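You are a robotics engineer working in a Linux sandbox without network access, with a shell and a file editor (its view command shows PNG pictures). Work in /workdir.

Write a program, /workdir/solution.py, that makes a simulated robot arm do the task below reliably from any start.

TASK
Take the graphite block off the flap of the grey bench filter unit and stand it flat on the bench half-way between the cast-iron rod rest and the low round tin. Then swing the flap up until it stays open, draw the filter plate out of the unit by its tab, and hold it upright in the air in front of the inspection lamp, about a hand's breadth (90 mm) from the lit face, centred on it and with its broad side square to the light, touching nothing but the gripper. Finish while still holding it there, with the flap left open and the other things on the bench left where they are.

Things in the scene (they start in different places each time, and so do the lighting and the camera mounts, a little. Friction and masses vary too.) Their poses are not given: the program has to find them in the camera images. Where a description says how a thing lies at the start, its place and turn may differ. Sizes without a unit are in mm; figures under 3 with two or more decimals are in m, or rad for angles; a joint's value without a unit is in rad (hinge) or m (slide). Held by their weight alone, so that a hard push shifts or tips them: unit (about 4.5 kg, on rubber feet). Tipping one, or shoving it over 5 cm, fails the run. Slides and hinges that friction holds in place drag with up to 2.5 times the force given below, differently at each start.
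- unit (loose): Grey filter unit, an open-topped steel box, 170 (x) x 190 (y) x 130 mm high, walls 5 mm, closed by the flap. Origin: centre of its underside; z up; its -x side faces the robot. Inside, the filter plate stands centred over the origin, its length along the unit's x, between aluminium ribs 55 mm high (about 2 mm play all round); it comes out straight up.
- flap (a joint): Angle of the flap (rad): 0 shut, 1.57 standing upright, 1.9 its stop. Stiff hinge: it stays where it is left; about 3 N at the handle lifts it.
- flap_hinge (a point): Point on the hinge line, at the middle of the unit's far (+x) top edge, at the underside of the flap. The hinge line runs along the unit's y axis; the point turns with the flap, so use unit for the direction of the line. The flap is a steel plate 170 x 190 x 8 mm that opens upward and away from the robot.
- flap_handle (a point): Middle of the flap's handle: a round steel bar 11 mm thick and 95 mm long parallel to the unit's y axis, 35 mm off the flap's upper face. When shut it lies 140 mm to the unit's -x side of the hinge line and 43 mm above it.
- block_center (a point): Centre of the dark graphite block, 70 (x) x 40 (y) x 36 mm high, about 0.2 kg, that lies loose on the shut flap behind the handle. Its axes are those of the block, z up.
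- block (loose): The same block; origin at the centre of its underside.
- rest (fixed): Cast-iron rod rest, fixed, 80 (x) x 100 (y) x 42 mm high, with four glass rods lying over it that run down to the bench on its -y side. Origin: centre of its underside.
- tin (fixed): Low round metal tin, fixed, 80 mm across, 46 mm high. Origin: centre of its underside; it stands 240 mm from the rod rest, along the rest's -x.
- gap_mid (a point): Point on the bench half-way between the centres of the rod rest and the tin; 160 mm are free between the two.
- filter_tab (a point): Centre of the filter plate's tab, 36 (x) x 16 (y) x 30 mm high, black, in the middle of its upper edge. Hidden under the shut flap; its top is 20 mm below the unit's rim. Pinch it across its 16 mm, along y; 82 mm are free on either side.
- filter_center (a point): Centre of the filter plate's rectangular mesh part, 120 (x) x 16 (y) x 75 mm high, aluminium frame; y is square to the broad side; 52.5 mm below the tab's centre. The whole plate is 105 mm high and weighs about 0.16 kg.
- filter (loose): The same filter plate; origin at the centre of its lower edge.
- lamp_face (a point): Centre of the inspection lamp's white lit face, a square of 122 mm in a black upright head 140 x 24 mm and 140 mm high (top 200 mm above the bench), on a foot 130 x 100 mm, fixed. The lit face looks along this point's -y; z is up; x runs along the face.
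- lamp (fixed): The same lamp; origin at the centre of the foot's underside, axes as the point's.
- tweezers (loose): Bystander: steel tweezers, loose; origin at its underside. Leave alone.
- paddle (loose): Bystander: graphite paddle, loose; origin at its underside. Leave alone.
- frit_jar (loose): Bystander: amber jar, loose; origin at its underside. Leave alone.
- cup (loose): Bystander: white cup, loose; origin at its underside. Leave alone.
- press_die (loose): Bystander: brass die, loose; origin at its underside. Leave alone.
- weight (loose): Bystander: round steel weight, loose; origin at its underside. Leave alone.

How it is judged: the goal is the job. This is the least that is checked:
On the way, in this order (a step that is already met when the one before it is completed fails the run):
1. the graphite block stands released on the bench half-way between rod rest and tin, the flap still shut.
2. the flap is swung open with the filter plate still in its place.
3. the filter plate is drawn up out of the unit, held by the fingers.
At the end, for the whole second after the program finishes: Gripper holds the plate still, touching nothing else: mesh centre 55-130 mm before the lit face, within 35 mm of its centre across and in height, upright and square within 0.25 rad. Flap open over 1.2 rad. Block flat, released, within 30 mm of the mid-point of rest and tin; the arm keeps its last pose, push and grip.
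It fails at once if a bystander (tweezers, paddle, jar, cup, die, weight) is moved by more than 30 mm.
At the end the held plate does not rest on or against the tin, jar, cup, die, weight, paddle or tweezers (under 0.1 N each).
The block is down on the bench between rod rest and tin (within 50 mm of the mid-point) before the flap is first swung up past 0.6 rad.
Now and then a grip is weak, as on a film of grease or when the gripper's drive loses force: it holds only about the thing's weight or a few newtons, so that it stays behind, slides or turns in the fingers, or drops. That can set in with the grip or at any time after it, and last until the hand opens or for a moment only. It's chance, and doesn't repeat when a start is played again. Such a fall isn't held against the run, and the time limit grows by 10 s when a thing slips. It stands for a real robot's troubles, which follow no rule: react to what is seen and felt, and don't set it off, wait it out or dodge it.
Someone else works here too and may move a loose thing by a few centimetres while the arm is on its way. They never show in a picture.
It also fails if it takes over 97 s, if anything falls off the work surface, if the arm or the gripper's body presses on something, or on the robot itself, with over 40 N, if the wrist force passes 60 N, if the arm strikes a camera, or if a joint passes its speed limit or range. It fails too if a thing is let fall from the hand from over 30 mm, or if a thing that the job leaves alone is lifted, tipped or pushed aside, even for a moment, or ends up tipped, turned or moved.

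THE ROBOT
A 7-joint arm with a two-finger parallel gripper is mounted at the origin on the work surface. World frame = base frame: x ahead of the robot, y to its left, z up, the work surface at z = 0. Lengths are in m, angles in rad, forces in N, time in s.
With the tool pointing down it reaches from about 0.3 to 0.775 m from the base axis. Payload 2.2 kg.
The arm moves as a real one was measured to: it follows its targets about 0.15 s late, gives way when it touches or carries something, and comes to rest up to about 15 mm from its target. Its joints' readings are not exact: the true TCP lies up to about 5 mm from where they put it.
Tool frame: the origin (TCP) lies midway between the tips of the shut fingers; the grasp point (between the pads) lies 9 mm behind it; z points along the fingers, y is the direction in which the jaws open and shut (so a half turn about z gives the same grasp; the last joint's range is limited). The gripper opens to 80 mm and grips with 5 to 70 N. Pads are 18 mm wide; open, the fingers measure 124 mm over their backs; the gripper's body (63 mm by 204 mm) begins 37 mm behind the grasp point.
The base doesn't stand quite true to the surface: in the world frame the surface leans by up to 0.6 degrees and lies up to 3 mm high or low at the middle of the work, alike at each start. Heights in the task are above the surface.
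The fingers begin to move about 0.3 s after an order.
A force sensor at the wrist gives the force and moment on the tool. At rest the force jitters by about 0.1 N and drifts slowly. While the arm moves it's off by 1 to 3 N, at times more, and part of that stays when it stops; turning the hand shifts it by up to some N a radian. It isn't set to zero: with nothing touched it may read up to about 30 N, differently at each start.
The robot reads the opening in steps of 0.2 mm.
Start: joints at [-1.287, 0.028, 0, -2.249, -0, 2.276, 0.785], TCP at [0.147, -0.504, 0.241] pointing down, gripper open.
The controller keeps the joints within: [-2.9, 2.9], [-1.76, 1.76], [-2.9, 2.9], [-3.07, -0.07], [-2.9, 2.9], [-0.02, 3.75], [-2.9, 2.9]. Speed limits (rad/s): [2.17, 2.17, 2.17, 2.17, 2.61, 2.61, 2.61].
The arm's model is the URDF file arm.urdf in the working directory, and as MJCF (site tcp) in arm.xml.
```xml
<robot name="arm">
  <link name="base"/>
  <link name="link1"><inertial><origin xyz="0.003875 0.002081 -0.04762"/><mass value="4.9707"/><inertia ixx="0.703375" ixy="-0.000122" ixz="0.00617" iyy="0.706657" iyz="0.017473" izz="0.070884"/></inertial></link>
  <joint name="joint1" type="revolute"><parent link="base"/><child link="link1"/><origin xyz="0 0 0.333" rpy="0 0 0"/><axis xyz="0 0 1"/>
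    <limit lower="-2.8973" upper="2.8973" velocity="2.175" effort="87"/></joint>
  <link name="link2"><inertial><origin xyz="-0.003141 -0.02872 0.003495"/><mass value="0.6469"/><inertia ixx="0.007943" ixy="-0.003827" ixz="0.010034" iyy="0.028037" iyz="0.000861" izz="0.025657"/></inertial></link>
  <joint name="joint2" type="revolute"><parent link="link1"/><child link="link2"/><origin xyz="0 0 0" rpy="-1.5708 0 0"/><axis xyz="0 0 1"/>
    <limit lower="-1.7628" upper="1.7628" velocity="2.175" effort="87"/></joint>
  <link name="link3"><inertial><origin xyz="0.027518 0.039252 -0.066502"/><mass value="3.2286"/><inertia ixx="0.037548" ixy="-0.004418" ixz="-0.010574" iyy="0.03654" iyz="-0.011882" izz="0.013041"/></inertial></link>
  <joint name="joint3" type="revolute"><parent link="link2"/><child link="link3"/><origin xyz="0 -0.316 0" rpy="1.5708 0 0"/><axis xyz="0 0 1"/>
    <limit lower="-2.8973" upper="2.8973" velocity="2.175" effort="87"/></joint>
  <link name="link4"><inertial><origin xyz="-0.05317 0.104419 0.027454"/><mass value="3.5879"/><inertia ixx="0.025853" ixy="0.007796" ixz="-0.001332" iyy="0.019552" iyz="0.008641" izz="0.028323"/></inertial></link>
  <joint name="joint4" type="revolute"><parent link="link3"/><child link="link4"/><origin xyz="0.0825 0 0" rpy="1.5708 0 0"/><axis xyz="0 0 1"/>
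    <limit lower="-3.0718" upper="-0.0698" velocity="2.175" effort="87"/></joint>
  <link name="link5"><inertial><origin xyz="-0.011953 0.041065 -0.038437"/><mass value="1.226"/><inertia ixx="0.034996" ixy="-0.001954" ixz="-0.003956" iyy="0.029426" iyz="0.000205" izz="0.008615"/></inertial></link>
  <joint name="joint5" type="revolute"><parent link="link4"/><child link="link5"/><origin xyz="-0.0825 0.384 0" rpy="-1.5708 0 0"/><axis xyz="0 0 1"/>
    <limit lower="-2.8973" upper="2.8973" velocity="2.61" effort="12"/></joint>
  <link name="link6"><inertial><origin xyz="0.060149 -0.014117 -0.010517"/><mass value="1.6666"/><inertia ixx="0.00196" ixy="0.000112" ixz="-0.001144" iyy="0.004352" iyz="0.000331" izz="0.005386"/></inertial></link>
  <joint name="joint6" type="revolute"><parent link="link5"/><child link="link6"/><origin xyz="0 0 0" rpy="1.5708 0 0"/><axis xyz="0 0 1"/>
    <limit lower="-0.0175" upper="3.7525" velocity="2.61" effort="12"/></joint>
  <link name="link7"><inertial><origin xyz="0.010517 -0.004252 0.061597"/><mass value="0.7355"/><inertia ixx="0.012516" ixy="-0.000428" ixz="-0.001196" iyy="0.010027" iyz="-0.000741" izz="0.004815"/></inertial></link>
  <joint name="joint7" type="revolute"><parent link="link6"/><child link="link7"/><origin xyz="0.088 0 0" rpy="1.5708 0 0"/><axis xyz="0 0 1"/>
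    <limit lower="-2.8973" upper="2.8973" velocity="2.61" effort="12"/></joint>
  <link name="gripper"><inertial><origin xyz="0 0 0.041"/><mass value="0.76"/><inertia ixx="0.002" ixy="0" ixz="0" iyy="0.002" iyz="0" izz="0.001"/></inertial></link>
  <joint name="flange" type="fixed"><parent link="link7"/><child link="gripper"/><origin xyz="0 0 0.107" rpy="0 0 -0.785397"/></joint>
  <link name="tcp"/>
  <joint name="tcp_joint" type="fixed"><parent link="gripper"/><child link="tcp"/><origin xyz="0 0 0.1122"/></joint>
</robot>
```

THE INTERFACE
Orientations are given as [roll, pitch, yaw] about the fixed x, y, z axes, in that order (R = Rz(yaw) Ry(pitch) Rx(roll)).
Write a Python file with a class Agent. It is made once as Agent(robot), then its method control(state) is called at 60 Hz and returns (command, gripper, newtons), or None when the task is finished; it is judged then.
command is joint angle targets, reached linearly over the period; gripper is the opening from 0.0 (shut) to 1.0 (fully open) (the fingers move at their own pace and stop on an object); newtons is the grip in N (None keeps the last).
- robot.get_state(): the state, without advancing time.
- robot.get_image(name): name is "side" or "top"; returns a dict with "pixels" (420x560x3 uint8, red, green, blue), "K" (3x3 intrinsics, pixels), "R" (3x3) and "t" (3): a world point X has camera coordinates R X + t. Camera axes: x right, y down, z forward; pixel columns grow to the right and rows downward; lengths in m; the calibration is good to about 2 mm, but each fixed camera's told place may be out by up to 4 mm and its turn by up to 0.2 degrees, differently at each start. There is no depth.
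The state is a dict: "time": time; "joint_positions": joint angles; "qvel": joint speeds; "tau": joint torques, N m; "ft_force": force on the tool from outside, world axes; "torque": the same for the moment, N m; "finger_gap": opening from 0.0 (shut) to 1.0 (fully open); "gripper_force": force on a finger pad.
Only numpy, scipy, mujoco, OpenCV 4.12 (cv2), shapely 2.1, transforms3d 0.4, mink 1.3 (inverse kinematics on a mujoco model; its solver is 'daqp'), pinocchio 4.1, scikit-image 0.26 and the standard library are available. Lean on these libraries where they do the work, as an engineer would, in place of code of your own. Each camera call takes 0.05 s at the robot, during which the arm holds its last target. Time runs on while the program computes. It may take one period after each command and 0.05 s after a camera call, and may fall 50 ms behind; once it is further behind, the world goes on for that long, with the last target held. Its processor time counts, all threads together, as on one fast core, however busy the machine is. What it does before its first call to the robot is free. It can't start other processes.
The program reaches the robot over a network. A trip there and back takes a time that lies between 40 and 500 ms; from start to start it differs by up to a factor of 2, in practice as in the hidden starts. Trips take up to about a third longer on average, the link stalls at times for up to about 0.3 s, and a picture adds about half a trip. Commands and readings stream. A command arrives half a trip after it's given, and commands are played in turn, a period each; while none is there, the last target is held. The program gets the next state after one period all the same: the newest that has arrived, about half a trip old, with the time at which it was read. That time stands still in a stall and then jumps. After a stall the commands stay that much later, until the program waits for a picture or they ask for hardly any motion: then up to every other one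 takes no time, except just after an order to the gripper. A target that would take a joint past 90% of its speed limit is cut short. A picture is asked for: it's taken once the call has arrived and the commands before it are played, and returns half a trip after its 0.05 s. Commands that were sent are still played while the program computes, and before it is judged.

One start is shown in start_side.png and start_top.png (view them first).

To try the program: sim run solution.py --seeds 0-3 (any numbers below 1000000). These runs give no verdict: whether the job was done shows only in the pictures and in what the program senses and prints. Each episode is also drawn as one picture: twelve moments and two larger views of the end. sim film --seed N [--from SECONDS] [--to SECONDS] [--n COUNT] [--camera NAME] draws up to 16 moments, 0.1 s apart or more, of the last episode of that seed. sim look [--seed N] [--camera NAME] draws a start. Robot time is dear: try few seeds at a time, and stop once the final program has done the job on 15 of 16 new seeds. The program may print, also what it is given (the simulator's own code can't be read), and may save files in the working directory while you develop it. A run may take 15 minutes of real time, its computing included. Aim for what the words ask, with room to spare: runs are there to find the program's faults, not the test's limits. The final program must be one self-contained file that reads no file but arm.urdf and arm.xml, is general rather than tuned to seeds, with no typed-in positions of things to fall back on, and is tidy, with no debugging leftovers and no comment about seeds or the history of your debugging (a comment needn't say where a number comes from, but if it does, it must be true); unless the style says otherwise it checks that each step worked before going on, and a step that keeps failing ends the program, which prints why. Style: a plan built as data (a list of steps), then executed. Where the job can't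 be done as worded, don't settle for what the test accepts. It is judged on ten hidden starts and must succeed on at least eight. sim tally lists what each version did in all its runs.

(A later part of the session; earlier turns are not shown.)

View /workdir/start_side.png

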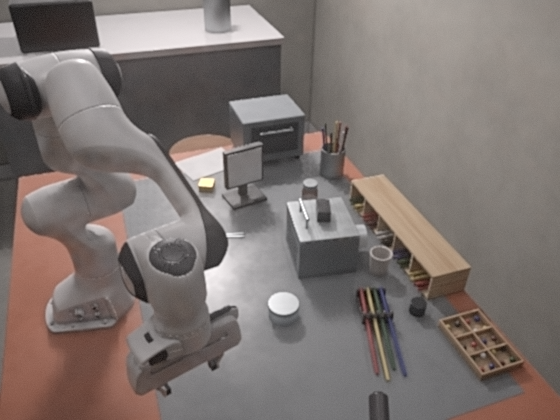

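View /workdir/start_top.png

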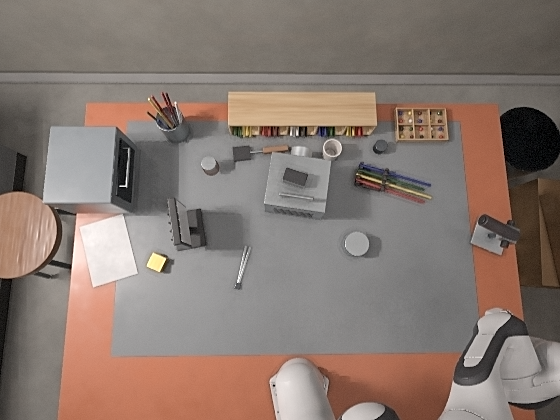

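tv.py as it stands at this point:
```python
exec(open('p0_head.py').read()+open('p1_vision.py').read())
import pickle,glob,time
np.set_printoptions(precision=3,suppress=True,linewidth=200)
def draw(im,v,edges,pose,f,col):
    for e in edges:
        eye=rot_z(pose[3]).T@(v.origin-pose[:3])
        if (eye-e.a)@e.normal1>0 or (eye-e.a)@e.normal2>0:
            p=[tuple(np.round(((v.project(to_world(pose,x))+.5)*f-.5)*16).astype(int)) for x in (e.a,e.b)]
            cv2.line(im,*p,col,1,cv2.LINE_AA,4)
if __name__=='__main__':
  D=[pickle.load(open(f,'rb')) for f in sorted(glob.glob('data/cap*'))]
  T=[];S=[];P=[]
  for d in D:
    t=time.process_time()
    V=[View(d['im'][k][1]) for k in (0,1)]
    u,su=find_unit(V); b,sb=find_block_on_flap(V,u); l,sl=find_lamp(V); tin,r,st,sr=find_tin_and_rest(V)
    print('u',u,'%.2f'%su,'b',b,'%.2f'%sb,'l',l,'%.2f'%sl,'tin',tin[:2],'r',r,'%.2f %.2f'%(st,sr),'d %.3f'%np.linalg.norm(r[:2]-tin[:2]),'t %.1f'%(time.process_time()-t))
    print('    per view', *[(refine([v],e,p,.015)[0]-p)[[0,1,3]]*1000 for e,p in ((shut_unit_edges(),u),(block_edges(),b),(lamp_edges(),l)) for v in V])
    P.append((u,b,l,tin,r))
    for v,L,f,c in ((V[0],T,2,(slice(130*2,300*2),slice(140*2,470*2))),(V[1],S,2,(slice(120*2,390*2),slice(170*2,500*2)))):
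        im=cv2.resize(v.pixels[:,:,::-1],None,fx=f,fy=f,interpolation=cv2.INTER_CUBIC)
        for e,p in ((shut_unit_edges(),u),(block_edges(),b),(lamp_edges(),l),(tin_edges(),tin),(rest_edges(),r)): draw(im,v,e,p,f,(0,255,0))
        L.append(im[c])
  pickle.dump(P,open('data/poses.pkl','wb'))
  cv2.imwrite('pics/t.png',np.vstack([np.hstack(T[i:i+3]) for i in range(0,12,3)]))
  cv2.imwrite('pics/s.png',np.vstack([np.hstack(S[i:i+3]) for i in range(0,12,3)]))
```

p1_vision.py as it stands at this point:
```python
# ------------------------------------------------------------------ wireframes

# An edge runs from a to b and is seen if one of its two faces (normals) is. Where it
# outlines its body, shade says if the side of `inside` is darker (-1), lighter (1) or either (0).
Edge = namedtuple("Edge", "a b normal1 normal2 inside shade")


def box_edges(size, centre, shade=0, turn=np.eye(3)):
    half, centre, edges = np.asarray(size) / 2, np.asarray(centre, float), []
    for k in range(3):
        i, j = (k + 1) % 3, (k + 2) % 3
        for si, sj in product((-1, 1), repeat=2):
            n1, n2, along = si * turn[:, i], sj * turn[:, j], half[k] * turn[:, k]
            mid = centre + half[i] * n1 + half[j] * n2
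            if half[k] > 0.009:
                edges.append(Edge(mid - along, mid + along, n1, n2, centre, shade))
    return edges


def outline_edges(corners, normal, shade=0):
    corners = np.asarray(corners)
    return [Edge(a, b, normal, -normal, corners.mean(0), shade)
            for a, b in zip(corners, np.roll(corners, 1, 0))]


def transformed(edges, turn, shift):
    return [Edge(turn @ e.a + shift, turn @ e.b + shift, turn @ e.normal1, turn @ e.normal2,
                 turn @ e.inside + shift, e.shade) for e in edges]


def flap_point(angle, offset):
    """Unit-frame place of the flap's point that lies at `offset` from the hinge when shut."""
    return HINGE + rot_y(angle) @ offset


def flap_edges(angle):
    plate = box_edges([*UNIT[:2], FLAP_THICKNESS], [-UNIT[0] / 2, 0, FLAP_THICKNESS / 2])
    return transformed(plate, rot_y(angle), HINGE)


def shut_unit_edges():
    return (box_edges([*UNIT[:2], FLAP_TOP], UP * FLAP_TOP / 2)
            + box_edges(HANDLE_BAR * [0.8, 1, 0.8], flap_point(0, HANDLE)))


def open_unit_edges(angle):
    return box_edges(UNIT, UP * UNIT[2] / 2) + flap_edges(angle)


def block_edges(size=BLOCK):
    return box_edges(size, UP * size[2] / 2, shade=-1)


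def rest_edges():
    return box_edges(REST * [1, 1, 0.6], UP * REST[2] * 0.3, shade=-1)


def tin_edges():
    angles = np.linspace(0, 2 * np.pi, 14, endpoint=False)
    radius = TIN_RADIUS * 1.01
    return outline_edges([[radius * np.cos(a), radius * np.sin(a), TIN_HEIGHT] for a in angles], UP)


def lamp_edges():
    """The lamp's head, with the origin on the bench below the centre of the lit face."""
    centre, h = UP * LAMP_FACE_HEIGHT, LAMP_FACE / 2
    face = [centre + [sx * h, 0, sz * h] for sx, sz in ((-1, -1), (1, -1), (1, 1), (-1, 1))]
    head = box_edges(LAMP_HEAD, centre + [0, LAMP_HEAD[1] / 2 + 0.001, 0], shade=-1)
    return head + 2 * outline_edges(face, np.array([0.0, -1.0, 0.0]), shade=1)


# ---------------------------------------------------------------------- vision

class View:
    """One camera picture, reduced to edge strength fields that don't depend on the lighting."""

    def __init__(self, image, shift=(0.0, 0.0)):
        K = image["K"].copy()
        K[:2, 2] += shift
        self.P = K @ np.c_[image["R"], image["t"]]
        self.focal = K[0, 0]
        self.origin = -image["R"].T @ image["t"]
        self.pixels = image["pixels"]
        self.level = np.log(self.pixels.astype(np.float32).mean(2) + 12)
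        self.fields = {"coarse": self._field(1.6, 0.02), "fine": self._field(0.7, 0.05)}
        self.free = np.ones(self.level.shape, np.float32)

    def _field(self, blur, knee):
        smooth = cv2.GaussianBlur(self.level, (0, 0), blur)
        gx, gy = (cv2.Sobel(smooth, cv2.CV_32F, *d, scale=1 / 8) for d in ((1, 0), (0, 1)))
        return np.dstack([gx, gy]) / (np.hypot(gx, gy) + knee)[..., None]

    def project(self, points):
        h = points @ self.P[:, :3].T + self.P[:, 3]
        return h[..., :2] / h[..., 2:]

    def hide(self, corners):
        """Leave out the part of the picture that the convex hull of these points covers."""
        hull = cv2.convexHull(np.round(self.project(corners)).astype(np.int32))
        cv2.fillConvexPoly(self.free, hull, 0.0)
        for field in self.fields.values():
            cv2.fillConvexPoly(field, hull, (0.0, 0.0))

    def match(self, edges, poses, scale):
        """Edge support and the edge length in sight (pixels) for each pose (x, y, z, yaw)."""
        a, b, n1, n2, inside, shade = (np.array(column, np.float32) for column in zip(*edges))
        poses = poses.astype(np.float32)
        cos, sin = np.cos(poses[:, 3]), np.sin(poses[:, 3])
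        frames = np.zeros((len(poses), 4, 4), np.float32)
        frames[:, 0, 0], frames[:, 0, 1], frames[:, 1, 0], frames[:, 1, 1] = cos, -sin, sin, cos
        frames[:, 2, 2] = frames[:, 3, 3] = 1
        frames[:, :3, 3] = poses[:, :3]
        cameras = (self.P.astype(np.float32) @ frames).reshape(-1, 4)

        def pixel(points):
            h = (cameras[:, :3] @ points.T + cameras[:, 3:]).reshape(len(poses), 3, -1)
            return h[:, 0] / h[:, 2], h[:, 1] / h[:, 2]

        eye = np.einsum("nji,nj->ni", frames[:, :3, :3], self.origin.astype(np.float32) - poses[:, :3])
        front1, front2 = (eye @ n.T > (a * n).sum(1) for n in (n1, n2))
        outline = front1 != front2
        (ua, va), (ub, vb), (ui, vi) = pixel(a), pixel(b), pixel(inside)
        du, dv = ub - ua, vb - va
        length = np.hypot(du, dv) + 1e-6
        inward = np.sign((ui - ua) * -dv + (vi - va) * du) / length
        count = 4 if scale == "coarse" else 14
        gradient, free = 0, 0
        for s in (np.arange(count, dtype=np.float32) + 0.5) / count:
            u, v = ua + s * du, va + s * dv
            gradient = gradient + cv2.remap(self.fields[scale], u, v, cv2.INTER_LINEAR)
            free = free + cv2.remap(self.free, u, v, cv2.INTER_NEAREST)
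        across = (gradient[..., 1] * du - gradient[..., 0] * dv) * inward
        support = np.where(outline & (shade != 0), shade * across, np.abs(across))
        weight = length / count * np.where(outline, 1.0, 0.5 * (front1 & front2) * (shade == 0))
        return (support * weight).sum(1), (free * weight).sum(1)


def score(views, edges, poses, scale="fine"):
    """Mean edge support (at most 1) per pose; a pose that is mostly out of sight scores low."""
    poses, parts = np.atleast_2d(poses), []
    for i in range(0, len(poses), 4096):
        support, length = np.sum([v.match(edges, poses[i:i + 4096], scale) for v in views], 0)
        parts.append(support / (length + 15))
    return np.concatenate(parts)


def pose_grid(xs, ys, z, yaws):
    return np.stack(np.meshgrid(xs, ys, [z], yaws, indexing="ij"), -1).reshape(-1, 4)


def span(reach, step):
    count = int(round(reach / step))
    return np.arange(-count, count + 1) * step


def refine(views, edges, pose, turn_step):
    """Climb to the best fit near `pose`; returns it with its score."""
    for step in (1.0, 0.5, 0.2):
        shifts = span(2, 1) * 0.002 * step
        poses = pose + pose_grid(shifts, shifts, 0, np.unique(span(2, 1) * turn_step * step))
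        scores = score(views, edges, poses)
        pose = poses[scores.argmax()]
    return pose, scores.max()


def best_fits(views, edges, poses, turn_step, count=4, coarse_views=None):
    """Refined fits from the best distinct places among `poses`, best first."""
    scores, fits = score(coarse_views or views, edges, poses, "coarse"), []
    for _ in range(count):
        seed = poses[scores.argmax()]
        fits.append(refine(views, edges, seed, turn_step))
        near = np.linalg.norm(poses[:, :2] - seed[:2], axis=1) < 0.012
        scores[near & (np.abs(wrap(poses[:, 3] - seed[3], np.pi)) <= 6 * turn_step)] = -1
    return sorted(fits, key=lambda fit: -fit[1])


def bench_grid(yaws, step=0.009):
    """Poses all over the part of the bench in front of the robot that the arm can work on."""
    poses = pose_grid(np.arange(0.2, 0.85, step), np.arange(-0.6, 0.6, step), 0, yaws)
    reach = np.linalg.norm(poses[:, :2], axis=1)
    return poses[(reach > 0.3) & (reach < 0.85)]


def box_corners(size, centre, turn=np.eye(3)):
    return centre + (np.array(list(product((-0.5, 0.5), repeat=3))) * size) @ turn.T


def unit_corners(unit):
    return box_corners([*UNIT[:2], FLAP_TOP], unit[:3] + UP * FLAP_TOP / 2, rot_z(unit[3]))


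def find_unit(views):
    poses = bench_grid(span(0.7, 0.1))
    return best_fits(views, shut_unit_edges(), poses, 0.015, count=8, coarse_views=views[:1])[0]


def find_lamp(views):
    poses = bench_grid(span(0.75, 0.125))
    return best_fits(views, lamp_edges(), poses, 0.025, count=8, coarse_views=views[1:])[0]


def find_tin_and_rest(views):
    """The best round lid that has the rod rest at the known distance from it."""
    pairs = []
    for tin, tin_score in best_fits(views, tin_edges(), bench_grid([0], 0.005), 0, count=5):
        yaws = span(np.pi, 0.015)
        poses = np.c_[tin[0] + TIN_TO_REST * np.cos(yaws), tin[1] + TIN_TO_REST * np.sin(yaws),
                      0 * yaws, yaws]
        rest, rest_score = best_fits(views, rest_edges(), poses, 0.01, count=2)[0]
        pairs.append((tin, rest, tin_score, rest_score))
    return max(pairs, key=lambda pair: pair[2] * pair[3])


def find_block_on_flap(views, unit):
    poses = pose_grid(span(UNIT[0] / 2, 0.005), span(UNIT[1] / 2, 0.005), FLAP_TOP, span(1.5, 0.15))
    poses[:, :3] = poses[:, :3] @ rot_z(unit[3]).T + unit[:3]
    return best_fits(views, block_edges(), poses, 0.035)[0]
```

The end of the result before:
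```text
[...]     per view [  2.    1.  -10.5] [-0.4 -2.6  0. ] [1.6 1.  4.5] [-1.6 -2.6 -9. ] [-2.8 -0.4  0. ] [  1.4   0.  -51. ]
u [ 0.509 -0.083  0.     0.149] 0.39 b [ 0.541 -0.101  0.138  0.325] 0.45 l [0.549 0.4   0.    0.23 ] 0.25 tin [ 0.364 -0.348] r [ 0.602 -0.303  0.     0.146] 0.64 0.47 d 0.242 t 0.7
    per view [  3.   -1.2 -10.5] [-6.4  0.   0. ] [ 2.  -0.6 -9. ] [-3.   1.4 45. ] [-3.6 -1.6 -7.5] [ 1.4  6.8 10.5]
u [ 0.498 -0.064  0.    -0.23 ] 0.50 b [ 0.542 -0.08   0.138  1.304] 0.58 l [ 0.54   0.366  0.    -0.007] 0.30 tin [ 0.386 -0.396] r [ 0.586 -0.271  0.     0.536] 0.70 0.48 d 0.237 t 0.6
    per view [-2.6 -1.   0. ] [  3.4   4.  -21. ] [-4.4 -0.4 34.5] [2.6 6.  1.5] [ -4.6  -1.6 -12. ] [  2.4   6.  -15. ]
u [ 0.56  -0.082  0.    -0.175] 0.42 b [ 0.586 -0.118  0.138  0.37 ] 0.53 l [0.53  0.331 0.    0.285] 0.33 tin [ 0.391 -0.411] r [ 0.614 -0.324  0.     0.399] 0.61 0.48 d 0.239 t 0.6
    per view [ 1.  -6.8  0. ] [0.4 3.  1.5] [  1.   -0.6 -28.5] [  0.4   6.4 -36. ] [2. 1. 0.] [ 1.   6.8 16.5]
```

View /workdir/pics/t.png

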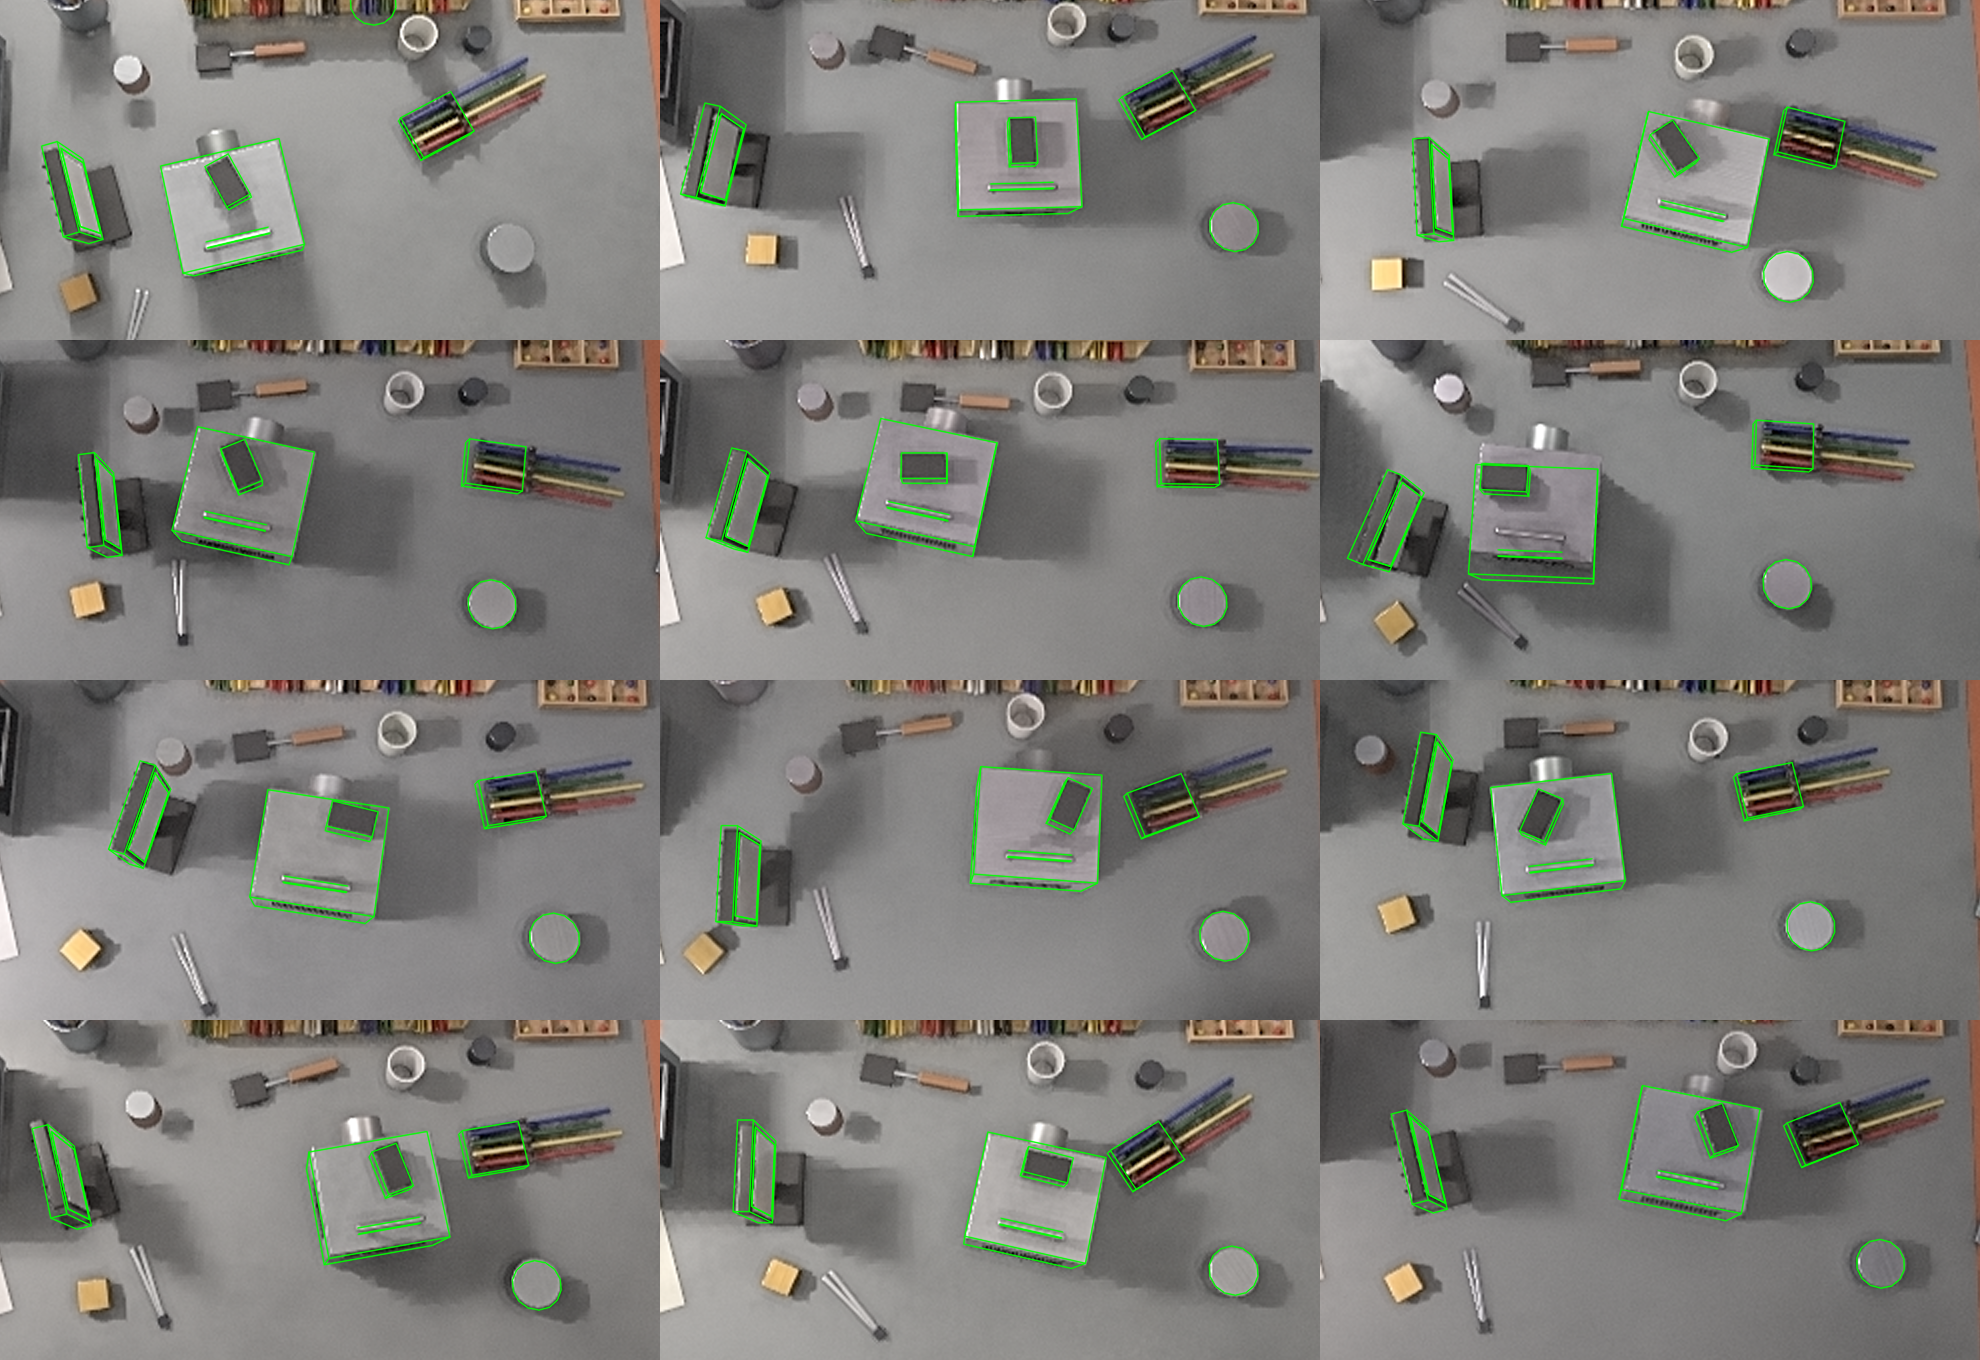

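```bash
cd /workdir; python - <<'E'
s=open('p1_vision.py').read()
i=s.index('def refine('); j=s.index('def bench_grid')
s=s[:i]+'''def refine(views, edges, pose, turn_step):
    """Climb to the best fit near `pose`; returns it with its score."""
    for reach, step in ((4, 1.0), (2, 0.5), (2, 0.2)):
        shifts = span(reach, 1) * 0.002 * step
        poses = pose + pose_grid(shifts, shifts, 0, np.unique(span(reach, 1) * turn_step * step))
        scores = score(views, edges, poses)
        pose = poses[scores.argmax()]
    return pose, scores.max()


def candidates(views, edges, poses, count):
    """The best distinct ones among many coarsely spaced poses."""
    scores = score(views, edges, poses, "coarse")
    order = np.argsort(-scores)[:60 * count]
    poses, chosen = poses[order], []
    while len(poses) and len(chosen) < count:
        chosen.append(poses[0])
        apart = np.linalg.norm(poses[:, :2] - poses[0, :2], axis=1) > 0.011
        poses = poses[apart | (np.abs(wrap(poses[:, 3] - poses[0, 3], np.pi)) > 0.16)]
    return chosen


def best_fit(views, edges, poses, turn_step, count):
    fits = [refine(views, edges, pose, turn_step) for pose in candidates(views, edges, poses, count)]
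    return max(fits, key=lambda fit: fit[1])


'''+s[j:]
i=s.index('def find_unit(')
s=s[:i]+'''def find_unit(views):
    """The shut unit's pose as each camera has it, fitted separately, and the mean score."""
    edges, found = shut_unit_edges(), []
    for pose in candidates(views, edges, bench_grid(span(0.7, 0.07), 0.007), 12):
        from_top, top_score = refine(views[:1], edges, pose, 0.015)
        from_side, side_score = refine(views[1:], edges, from_top, 0.005)
        found.append((from_top, from_side, (top_score + side_score) / 2))
    return max(found, key=lambda fit: fit[2])


def register(views, from_top, from_side):
    """Pixel shifts that make both cameras agree on the unit; the nearer top camera counts more."""
    agreed = from_top + np.array([0.35, 0.2, 0, 0]) * (from_side - from_top)
    lid = UP * FLAP_TOP
    return agreed, [view.project(own[:3] + lid) - view.project(agreed[:3] + lid)
                    for view, own in zip(views, (from_top, from_side))]


def find_lamp(views):
    return best_fit(views, lamp_edges(), bench_grid(span(0.75, 0.125), 0.008), 0.025, 8)


def find_tin_and_rest(views):
    """The best round lid that has the rod rest at the known distance from it."""
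    pairs, yaws = [], span(np.pi, 0.015)
    ring = np.c_[TIN_TO_REST * np.cos(yaws), TIN_TO_REST * np.sin(yaws), 0 * yaws, yaws]
    for pose in candidates(views, tin_edges(), bench_grid([0], 0.004), 12):
        tin, tin_score = refine(views, tin_edges(), pose, 0)
        rest, rest_score = best_fit(views, rest_edges(), tin + ring, 0.01, 1)
        pairs.append((tin, rest, tin_score, rest_score))
    return max(pairs, key=lambda pair: pair[2] * pair[3])


def find_block_on_flap(views, unit):
    poses = pose_grid(span(UNIT[0] / 2, 0.005), span(UNIT[1] / 2, 0.005), FLAP_TOP, span(1.5, 0.15))
    poses[:, :3] = poses[:, :3] @ rot_z(unit[3]).T + unit[:3]
    return best_fit(views, block_edges(), poses, 0.025, 3)


'''
s=s.replace('def bench_grid(yaws, step=0.009)','def bench_grid(yaws, step)').replace('reach < 0.85','reach < 0.8').replace('np.arange(0.2, 0.85, step)','np.arange(0.2, 0.8, step)')
s=s.replace('self._field(1.6, 0.02)','self._field(1.3, 0.02)')
open('p1_vision.py','w').write(s)
s=open('tv.py').read()
s=s.replace("u,su=find_unit(V);","a,b,su=find_unit(V); u,sh=register(V,a,b); print((b-a)*1000,sh); V=[View(d['im'][k][1],sh[k]) for k in (0,1)];")
open('tv.py','w').write(s)
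E
OMP_NUM_THREADS=1 python tv.py
```

View /workdir/pics/s.png

```text
[ -1.4 -10.8   0.   -4. ] [array([-0.7  , -0.143]), array([0.599, 1.61 ])]
u [0.457 0.151 0.    0.212] 0.49 b [0.49  0.156 0.138 0.505] 0.65 l [0.481 0.387 0.    0.275] 0.48 tin [ 0.392 -0.307] r [ 0.602 -0.197  0.     0.489] 0.45 0.52 d 0.237 t 1.6
    per view [0.  0.4 6. ] [-0.6 -2.6 -3. ] [ -2.4  -0.4 -21. ] [ 3.  0. 57.] [-7.6 -4.  -3. ] [2.  2.6 4.5]
[-2.4 -3.4  0.  -6. ] [array([-0.216, -0.271]), array([-0.175,  0.691])]
u [ 0.521 -0.03   0.     0.043] 0.57 b [ 0.537 -0.035  0.138  0.057] 0.66 l [ 0.507  0.437  0.    -0.118] 0.46 tin [ 0.422 -0.395] r [ 0.631 -0.281  0.     0.49 ] 0.68 0.50 d 0.239 t 1.4
    per view [ 0.  -0.4  3. ] [ 0.   0.4 -4.5] [ -0.4  -1.  -15. ] [  0.6   2.6 -24. ] [-2.6 -1.  13.5] [  1.4   1.  -58.5]
[-3.  -2.   0.   1.5] [array([-0.141, -0.34 ]), array([-0.486,  0.503])]
u [ 0.499 -0.083  0.    -0.246] 0.50 b [ 0.541 -0.047  0.138  0.573] 0.57 l [0.482 0.305 0.    0.082] 0.48 tin [ 0.352 -0.238] r [ 0.587 -0.29   0.    -0.242] 0.71 0.56 d 0.241 t 1.4
    per view [0. 0. 3.] [-0.4  0.   3. ] [  4.   -5.  -55.5] [-0.6 -1.2  0. ] [ 0.  -2.4 15. ] [ 1.6  5.6 18. ]
[-2.   7.   0.  -3.5] [array([ 0.452, -0.211]), array([-1.038, -0.937])]
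u [ 0.545  0.122  0.    -0.206] 0.49 b [0.578 0.128 0.138 0.425] 0.58 l [0.521 0.337 0.    0.152] 0.38 tin [ 0.378 -0.291] r [ 0.618 -0.323  0.    -0.126] 0.69 0.48 d 0.242 t 1.5
    per view [0. 0. 0.] [0.  1.4 6. ] [  0.    0.  -16.5] [ 1.   1.6 78. ] [-2.6 -2.  10.5] [  0.6   1.6 -18. ]
[  5.    2.6   0.  -16.5] [array([0.155, 0.545]), array([ 0.802, -0.561])]
u [ 0.561  0.104  0.    -0.204] 0.53 b [ 0.576  0.108  0.138 -1.573] 0.51 l [ 0.52   0.386  0.    -0.253] 0.35 tin [ 0.382 -0.349] r [ 0.624 -0.345  0.    -0.043] 0.64 0.47 d 0.242 t 1.4
    per view [ 0.  -0.4  3. ] [  0.    0.4 -15. ] [ 2.6  0.  19.5] [ -4.   -9.4 -43.5] [ 3.4 -1.  21. ] [ -0.4   6.  -45. ]
[6.6 5.2 0.  1. ] [array([0.337, 0.734]), array([ 0.864, -1.   ])]
u [ 0.516  0.17   0.    -0.111] 0.49 b [0.55  0.214 0.138 1.49 ] 0.42 l [ 0.483  0.382  0.    -0.263] 0.39 tin [ 0.39  -0.239] r [ 0.629 -0.262  0.    -0.115] 0.65 0.48 d 0.240 t 1.5
    per view [0. 0. 0.] [0. 0. 3.] [ 2.   0.  10.5] [ -7.4 -10.8 -21. ] [ 3.  -1.  19.5] [-1.4  4.2 78. ]
[-3.   4.4  0.  -5. ] [array([ 0.294, -0.33 ]), array([-1.074, -0.53 ])]
u [ 0.508  0.026  0.    -0.128] 0.53 b [ 0.552 -0.02   0.138  1.362] 0.58 l [ 0.554  0.293  0.    -0.273] 0.47 tin [ 0.391 -0.359] r [ 0.628 -0.313  0.     0.178] 0.65 0.46 d 0.241 t 1.5
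    per view [ 0.  -0.4  0. ] [ 0.   0.  -4.5] [-1.  0. 45.] [  1.6   1.  -54. ] [-2.6 -1.4 18. ] [2.6 4.6 4.5]
[-0.4  5.6  0.   2. ] [array([ 0.361, -0.04 ]), array([-0.683, -0.986])]
u [ 0.559 -0.089  0.    -0.059] 0.51 b [ 0.587 -0.135  0.138 -0.407] 0.62 l [0.473 0.357 0.    0.005] 0.50 tin [ 0.394 -0.404] r [ 0.62  -0.324  0.     0.41 ] 0.63 0.47 d 0.240 t 1.5
    per view [ 0.  0. -3.] [0. 0. 3.] [-5.6  2.6 22.5] [  0.6   0.6 -18. ] [-5.4 -0.6  4.5] [2.4 1.  3. ]
[-2.4 -4.   0.  12.5] [array([-0.25 , -0.275]), array([-0.153,  0.677])]
u [0.536 0.126 0.    0.137] 0.57 b [ 0.557  0.15   0.138 -0.37 ] 0.60 l [ 0.6    0.315  0.    -0.113] 0.38 tin [ 0.406 -0.295] r [ 0.64  -0.234  0.     0.22 ] 0.68 0.44 d 0.241 t 1.5
    per view [0. 0. 6.] [ 0.   0.  10.5] [ 0.4  0.  -7.5] [-0.4  0.4 -6. ] [ -4.  -1. -15.] [  2.4   4.4 -81. ]
[-9.4  1.4  0.   7.5] [array([ 0.037, -1.042]), array([-2.313,  0.172])]
u [ 0.508 -0.084  0.     0.14 ] 0.48 b [ 0.544 -0.101  0.138  0.325] 0.48 l [0.559 0.404 0.    0.263] 0.33 tin [ 0.365 -0.348] r [ 0.603 -0.305  0.     0.122] 0.73 0.47 d 0.242 t 1.4
    per view [ 0.   0.  -1.5] [1.6 0.4 1.5] [-4.  0. -6.] [ 0.6  0.6 81. ] [4.6 2.  3. ] [  0.6   4.4 -24. ]
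[  6.    5.    0.  -22.5] [array([0.34 , 0.661]), array([ 0.864, -1.165])]
u [ 0.498 -0.064  0.    -0.231] 0.53 b [ 0.54  -0.079  0.138  1.312] 0.63 l [ 0.538  0.366  0.    -0.02 ] 0.37 tin [ 0.385 -0.397] r [ 0.589 -0.27   0.     0.586] 0.72 0.48 d 0.240 t 1.4
    per view [ 0.  0. -3.] [  0.4   0.  -19.5] [-0.6 -0.4 28.5] [ 0.4  1.  -9. ] [0. 0. 0.] [0. 0. 0.]
[-0.6 10.4  0.   6.5] [array([ 0.661, -0.049]), array([-1.226, -1.875])]
u [ 0.561 -0.087  0.    -0.176] 0.50 b [ 0.587 -0.117  0.138  0.338] 0.56 l [0.534 0.337 0.    0.263] 0.37 tin [ 0.392 -0.412] r [ 0.619 -0.332  0.     0.354] 0.59 0.51 d 0.241 t 1.5
    per view [0.  0.4 6. ] [ 0.   0.8 10.5] [-0.4  1.   4.5] [ -0.4  -2.  -13.5] [-2. -3. 12.] [  1.6   1.6 -25.5]
```

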